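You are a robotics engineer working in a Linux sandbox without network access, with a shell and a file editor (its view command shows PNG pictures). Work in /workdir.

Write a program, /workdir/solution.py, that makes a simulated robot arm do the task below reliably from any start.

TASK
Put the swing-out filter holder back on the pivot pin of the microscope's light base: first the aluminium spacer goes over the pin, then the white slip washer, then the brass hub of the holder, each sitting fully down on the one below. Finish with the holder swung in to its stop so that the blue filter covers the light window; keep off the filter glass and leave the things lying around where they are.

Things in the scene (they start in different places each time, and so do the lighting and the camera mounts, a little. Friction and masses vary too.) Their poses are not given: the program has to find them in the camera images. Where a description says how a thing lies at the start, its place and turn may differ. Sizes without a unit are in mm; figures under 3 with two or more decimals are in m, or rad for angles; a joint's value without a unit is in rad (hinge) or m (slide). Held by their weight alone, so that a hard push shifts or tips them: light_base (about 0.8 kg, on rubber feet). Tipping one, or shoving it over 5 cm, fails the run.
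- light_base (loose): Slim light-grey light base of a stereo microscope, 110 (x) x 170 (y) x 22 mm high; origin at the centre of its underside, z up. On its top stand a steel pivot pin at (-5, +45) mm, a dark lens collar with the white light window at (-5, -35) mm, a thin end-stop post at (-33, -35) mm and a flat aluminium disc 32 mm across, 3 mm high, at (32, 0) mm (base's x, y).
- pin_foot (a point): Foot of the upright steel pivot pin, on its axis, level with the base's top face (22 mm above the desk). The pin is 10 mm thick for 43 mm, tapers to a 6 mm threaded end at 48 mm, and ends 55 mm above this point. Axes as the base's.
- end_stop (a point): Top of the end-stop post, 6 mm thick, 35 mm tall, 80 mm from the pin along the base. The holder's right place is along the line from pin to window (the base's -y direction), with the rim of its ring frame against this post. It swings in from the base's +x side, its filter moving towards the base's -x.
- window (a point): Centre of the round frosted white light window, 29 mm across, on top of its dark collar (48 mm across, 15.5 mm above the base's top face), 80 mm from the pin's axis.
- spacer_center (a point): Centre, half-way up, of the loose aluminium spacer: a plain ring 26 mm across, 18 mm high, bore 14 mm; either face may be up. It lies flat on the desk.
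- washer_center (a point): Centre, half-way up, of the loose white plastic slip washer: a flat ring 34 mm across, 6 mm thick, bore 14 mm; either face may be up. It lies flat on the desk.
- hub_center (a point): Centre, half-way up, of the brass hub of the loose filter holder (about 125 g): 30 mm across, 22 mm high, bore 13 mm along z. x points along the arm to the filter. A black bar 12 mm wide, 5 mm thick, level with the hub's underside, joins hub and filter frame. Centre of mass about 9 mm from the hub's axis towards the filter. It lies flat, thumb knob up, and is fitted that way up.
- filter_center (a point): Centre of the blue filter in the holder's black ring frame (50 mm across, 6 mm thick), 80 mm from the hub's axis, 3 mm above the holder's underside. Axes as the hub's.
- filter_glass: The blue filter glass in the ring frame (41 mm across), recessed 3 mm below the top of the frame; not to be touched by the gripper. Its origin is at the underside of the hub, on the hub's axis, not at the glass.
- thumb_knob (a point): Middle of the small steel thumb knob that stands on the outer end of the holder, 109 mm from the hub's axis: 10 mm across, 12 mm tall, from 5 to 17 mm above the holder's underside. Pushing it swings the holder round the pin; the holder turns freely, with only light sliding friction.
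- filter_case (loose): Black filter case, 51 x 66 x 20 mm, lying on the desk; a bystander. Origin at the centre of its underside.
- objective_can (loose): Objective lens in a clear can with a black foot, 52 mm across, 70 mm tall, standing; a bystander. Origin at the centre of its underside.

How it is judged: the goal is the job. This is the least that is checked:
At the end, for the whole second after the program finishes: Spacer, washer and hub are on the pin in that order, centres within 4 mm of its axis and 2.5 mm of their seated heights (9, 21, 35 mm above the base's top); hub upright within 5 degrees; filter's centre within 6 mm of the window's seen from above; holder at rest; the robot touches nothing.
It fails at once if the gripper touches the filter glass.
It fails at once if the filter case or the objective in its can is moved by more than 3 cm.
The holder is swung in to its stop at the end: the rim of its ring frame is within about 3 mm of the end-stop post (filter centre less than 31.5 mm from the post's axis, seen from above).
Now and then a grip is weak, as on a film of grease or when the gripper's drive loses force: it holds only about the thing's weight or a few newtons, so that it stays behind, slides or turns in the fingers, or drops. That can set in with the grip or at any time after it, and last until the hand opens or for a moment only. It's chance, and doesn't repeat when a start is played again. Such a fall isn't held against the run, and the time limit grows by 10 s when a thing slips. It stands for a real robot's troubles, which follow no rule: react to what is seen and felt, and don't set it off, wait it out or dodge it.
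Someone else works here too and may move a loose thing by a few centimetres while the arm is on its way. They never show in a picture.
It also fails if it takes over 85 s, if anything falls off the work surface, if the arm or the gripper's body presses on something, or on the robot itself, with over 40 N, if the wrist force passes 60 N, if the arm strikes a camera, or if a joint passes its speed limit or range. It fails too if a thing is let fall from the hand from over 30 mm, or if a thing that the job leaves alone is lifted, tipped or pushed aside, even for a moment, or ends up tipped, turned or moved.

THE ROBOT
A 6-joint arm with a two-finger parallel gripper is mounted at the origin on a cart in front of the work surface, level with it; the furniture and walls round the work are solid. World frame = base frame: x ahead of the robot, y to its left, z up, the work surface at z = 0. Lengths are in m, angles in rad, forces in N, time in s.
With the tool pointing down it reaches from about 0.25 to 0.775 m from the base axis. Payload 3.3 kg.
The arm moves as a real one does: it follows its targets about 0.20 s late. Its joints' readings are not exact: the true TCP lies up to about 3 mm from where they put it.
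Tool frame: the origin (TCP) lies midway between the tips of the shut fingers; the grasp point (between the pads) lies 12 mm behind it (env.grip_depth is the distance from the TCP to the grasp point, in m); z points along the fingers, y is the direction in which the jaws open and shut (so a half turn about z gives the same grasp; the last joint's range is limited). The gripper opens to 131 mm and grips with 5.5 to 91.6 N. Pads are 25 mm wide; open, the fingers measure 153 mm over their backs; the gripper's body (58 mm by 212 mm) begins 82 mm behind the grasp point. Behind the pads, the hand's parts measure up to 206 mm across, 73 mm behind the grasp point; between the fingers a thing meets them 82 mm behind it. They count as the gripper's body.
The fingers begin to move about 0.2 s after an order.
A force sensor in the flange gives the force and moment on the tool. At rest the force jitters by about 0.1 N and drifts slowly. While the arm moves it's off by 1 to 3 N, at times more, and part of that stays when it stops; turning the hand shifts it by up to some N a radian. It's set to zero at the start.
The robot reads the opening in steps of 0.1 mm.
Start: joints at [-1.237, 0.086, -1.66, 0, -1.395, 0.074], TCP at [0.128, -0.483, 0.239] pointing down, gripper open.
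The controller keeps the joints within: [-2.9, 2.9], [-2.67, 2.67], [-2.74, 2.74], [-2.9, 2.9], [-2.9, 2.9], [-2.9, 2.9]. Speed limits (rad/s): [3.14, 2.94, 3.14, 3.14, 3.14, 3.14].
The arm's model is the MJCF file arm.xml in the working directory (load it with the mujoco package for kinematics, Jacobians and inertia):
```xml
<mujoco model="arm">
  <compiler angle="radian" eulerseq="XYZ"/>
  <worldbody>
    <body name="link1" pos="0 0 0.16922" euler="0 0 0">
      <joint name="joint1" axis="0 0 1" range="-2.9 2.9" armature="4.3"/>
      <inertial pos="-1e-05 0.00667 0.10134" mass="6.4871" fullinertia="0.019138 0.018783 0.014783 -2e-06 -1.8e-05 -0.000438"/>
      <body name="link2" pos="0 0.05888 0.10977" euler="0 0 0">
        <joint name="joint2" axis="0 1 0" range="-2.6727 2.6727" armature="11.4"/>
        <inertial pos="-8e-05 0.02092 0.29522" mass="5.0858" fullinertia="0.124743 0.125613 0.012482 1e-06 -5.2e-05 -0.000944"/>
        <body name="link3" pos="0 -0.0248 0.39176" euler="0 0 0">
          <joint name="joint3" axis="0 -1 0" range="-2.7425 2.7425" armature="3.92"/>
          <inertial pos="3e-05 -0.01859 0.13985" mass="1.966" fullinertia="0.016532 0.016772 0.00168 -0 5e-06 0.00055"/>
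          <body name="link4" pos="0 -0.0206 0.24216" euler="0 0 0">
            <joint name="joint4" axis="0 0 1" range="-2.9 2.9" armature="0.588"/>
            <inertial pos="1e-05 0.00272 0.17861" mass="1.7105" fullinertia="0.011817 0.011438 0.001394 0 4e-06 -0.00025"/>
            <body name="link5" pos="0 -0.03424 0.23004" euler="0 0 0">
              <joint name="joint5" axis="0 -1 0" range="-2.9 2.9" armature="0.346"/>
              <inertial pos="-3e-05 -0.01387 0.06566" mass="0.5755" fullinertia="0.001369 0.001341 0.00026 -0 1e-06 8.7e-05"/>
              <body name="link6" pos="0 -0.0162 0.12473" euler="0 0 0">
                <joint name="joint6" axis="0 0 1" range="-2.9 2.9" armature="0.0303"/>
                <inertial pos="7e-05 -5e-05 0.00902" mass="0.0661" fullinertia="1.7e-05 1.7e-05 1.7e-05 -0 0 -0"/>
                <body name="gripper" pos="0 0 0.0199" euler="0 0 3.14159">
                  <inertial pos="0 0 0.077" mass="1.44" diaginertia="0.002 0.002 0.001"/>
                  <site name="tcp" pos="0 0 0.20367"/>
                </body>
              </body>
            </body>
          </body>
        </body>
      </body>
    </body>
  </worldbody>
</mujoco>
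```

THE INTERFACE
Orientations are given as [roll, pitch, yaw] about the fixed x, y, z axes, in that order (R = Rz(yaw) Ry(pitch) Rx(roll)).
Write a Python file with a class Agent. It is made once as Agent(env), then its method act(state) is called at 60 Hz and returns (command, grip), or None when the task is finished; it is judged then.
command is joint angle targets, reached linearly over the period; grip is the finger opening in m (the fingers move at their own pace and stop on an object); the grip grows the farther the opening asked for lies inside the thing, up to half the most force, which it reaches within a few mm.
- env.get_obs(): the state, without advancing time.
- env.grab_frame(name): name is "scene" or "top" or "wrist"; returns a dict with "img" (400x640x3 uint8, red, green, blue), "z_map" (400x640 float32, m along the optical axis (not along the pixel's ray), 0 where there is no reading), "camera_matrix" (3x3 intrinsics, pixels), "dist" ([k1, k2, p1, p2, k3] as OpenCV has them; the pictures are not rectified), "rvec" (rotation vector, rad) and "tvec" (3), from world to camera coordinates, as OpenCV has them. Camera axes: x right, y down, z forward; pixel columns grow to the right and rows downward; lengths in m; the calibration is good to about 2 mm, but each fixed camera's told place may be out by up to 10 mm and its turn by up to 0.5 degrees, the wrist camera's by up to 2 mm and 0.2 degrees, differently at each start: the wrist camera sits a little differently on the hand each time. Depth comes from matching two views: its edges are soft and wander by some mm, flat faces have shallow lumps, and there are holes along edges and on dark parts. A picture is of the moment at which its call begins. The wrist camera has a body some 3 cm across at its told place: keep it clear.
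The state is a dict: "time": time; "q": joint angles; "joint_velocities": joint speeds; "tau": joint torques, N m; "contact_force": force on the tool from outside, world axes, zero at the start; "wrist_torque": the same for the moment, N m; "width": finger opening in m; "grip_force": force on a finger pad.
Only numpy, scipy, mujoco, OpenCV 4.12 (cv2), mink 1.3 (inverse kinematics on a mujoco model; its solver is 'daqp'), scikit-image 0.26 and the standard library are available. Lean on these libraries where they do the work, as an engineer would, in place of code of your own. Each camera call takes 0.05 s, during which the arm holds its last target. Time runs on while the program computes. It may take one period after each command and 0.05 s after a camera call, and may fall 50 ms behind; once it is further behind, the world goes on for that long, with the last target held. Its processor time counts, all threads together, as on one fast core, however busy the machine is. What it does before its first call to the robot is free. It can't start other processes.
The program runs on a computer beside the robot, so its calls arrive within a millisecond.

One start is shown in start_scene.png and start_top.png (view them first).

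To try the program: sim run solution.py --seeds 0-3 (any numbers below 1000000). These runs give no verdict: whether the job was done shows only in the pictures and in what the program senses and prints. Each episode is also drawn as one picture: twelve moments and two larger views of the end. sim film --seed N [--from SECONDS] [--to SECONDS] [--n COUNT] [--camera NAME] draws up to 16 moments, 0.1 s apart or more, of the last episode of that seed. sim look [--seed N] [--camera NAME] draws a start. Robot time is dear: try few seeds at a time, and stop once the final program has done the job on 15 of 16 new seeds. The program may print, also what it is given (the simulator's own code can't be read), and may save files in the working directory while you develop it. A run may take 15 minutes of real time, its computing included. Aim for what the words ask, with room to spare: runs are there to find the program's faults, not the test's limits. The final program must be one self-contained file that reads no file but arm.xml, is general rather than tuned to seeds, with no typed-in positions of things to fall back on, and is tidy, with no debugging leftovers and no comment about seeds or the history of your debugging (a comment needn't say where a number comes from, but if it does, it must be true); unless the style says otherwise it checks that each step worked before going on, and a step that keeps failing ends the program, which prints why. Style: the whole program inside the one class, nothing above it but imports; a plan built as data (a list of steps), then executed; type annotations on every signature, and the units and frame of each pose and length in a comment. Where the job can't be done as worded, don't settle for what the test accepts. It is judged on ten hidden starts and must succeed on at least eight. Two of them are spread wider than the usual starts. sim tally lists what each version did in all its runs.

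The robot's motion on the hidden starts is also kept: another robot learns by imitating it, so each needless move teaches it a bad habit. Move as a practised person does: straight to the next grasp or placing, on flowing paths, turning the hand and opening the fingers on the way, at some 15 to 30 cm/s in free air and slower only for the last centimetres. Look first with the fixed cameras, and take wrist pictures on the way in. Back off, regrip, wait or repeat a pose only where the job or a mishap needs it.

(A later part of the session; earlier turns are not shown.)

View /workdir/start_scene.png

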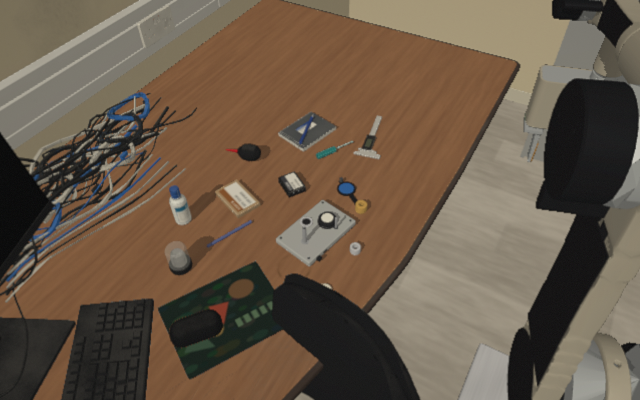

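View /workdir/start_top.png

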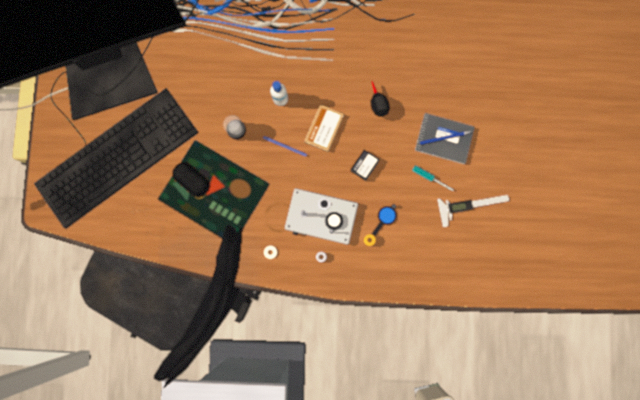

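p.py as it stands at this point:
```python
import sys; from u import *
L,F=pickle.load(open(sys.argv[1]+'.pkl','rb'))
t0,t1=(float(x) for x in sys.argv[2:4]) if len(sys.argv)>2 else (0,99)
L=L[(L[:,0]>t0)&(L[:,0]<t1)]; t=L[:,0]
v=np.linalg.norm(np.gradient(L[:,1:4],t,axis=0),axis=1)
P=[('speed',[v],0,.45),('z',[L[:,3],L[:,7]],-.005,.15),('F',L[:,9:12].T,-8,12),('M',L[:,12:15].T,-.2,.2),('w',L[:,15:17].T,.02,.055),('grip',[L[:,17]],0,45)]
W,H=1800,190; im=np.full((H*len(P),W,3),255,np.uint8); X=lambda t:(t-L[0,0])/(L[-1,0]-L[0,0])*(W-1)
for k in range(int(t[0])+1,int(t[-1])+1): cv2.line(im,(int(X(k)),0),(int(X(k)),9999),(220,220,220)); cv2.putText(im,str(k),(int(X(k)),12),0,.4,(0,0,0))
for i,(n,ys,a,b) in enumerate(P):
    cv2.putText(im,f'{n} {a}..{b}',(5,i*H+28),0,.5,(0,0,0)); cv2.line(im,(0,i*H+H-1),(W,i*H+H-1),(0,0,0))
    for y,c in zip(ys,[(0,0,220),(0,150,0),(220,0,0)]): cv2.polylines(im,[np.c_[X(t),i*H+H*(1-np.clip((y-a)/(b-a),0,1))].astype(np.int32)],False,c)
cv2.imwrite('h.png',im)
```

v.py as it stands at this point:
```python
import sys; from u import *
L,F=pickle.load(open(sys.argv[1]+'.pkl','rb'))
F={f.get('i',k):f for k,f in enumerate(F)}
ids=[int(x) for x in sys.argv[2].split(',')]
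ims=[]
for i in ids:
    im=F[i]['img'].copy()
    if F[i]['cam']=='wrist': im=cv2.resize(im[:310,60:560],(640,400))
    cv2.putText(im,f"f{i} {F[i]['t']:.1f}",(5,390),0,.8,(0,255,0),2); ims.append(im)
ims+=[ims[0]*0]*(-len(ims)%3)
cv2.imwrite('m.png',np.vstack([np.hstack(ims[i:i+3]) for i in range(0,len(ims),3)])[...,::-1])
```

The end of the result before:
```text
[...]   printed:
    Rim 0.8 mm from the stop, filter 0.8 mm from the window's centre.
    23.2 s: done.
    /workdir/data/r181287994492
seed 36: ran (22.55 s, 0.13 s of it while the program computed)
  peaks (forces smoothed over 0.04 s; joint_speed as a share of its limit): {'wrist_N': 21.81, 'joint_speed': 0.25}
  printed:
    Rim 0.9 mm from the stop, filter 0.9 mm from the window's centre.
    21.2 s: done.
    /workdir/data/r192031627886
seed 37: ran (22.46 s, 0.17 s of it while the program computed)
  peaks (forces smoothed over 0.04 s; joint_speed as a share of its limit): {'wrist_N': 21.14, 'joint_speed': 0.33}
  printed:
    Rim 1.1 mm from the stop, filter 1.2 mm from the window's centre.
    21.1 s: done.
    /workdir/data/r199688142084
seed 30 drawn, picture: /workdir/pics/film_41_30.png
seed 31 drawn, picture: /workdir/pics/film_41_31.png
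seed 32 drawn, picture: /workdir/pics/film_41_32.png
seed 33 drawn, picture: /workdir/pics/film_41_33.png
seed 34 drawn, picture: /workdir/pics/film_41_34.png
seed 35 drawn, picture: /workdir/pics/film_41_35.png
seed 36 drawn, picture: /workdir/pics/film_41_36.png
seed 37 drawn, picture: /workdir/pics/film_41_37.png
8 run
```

```bash
cd /workdir; sed -n '/== grip holder/,$p' data/r127589202811.txt | grep -v grasp | head -50 | cut -c1-130; python3 p.py data/r127589202811 14 31; python3 v.py data/r127589202811 $(grep -B2 '!!' data/r127589202811.txt | grep -o ' f[0-9]*' | tr -d ' f' | sort -nu | head -6| paste -sd,)
```

View /workdir/m.png

View /workdir/h.png

```text
15.05 == grip holder [  511.8  -362.1    63.6 -1294.7] w 0.047985 0.0
15.30    f28 holder 0.97 [ 497.  -378.3   -2.4] [ -0.   -0.1 -71.7] | tool [-0.3  5.4 48.2] 
15.90   lower 3.8 False [  499.4  -377.1     6.7 -1255.3] [  499.6  -377.4     3.8 -1255.4]
16.32    f29 holder 0.69 [ 496.8 -378.5   -0.2] [ -0.   -0.1 -71.7] | tool [0.1 3.1 4.3] 
16.32 == carry holder [  499.7  -377.4     4.1 -1255.5] w 0.028560000000000002 26.0
16.65    f30 holder 0.93 [ 495.3 -377.2   -0.4] [ -0.7  -0.1 -71.8] | tool [0.2 2.7 6.6] 
16.65 !! the grip is giving way
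16.65 == recover holder [  497.9  -376.2     6.2 -1255.5] w 0.028560000000000002 31.2
16.65 == set_down holder [  497.9  -376.2     6.2 -1255.5] w 0.028560000000000002 31.2
18.13   lower 6.4 False [  499.4  -377.4     7.3 -1254.2] [  499.4  -377.5     6.4 -1254.1]
18.40    f31 holder 0.97 [ 497.  -378.5   -2.8] [ -0.6  -0.7 -71.8] | tool [0.2 2.7 9.4] 
18.40   fitted False 0.0
18.40    f31 holder 0.97 [ 496.9 -378.5   -2.9] [ -0.6  -0.7 -71.8] | tool [0.2 2.7 9.4] 
18.40    f31 holder 0.95 [ 496.9 -378.5   -2.9] [ -0.8  -0.7 -71.8] | tool [0.2 2.7 9.4] 
18.40    f31 holder 0.7 [ 495.7 -378.7   -1.6] [ -1.1   0.  -70.9] | tool [0.  3.9 8.1] 
18.40 == pick holder [  499.4  -377.5     6.6 -1254.2] w 0.036435 0.0
18.80    f32 holder 0.95 [ 497.1 -378.4   -2.4] [ -0.   -0.2 -71.9] | tool [ 1.7  1.3 10.8] 
18.87 == grip holder [  496.3  -375.4    13.6 -1254.2] w 0.047985 0.0
19.72   lower 3.6 False [  499.4  -377.5     6.6 -1254.2] [  499.7  -377.5     3.6 -1254.1]
20.13    f33 holder 0.69 [ 496.9 -378.5   -0.4] [ -0.   -0.2 -71.9] | tool [-0.   2.9  4.4] 
20.13 == carry holder [  499.7  -377.7     3.9 -1254.2] w 0.028560000000000002 26.1
20.47    f34 holder 0.91 [ 495.4 -377.2   -0.2] [ -0.4   0.1 -72. ] | tool [-0.1  2.7  6.3] 
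20.80    f35 holder 0.93 [ 507.7 -361.7   57.5] [ -0.1  -0.3 -73.2] | tool [-0.1  2.5  6.5] 
20.80 !! the grip is giving way
20.80 == recover holder [  510.1  -361.1    64.  -1275.3] w 0.028560000000000002 31.3
20.80 == set_down holder [  510.1  -361.1    64.  -1275.3] w 0.028560000000000002 31.3
24.00   lower 6.0 False [  499.3  -377.9     7.  -1251.2] [  499.3  -377.8     6.  -1251.3]
24.27    f36 holder 0.95 [ 496.9 -378.6   -3.1] [ -0.3  -0.8 -71.9] | tool [-0.2  2.5  9.3] 
24.27   fitted False 0.0
24.27    f36 holder 0.97 [ 496.8 -378.6   -3.2] [ -0.7  -0.9 -71.8] | tool [-0.2  2.6  9.4] 
24.27    f36 holder 0.97 [ 496.8 -378.6   -3.1] [ -0.6  -0.9 -71.8] | tool [-0.1  2.6  9.3] 
24.27    f36 holder 0.52 [ 496.6 -379.6   -1.4] [ -1.3  -0.7 -70.2] | tool [0.7 3.1 7.6] 
24.27 == pick holder [  499.3  -377.9     6.2 -1251.2] w 0.036435 0.0
24.66    f37 holder 0.97 [ 496.9 -378.6   -2.6] [ -0.   -0.2 -71.9] | tool [ 1.3  1.4 10.8] 
24.73 == grip holder [  496.2  -375.9    13.3 -1251.2] w 0.047985 0.0
25.59   lower 3.6 False [  499.1  -377.7     6.3 -1251.3] [  499.3  -377.7     3.6 -1251.3]
26.01    f38 holder 0.63 [ 496.5 -378.8   -0.4] [ -0.   -0.2 -71.7] | tool [-0.1  2.9  4.4] 
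26.01 == carry holder [  499.3  -377.9     4.  -1251.3] w 0.028560000000000002 26.1
26.34    f39 holder 0.94 [ 495.1 -377.2   -0.3] [ -0.4  -0.1 -71.8] | tool [-0.2  2.6  6.4] 
26.34 !! the grip is giving way
26.34 == recover holder [  497.7  -376.5     6.1 -1251.3] w 0.028560000000000002 31.3
26.34 == set_down holder [  497.7  -376.5     6.1 -1251.3] w 0.028560000000000002 31.3
27.82   lower 6.0 False [  499.1  -378.2     7.  -1249.5] [  499.1  -378.1     6.  -1249.6]
28.09    f40 holder 0.94 [ 496.6 -378.8   -2.9] [ -0.3  -0.6 -71.7] | tool [-0.2  2.5  9.1] 
28.09   fitted False 0.0
28.09    f40 holder 0.95 [ 496.6 -378.8   -2.9] [ -0.4  -0.6 -71.7] | tool [-0.2  2.6  9.1] 
28.09    f40 holder 0.95 [ 496.5 -378.9   -2.9] [ -0.5  -0.6 -71.7] | tool [-0.2  2.6  9.1] 
28.09    f40 holder 0.51 [ 496.6 -379.6   -1.7] [ -0.5  -1.  -70.7] | tool [0.6 2.8 7.9] 
28.09 == pick holder [  499.1  -378.2     6.2 -1249.5] w 0.036435 0.0
28.43    f41 holder 0.95 [ 496.6 -378.8   -2.5] [ -0.   -0.2 -71.7] | tool [ 1.3  1.4 10.8]
```

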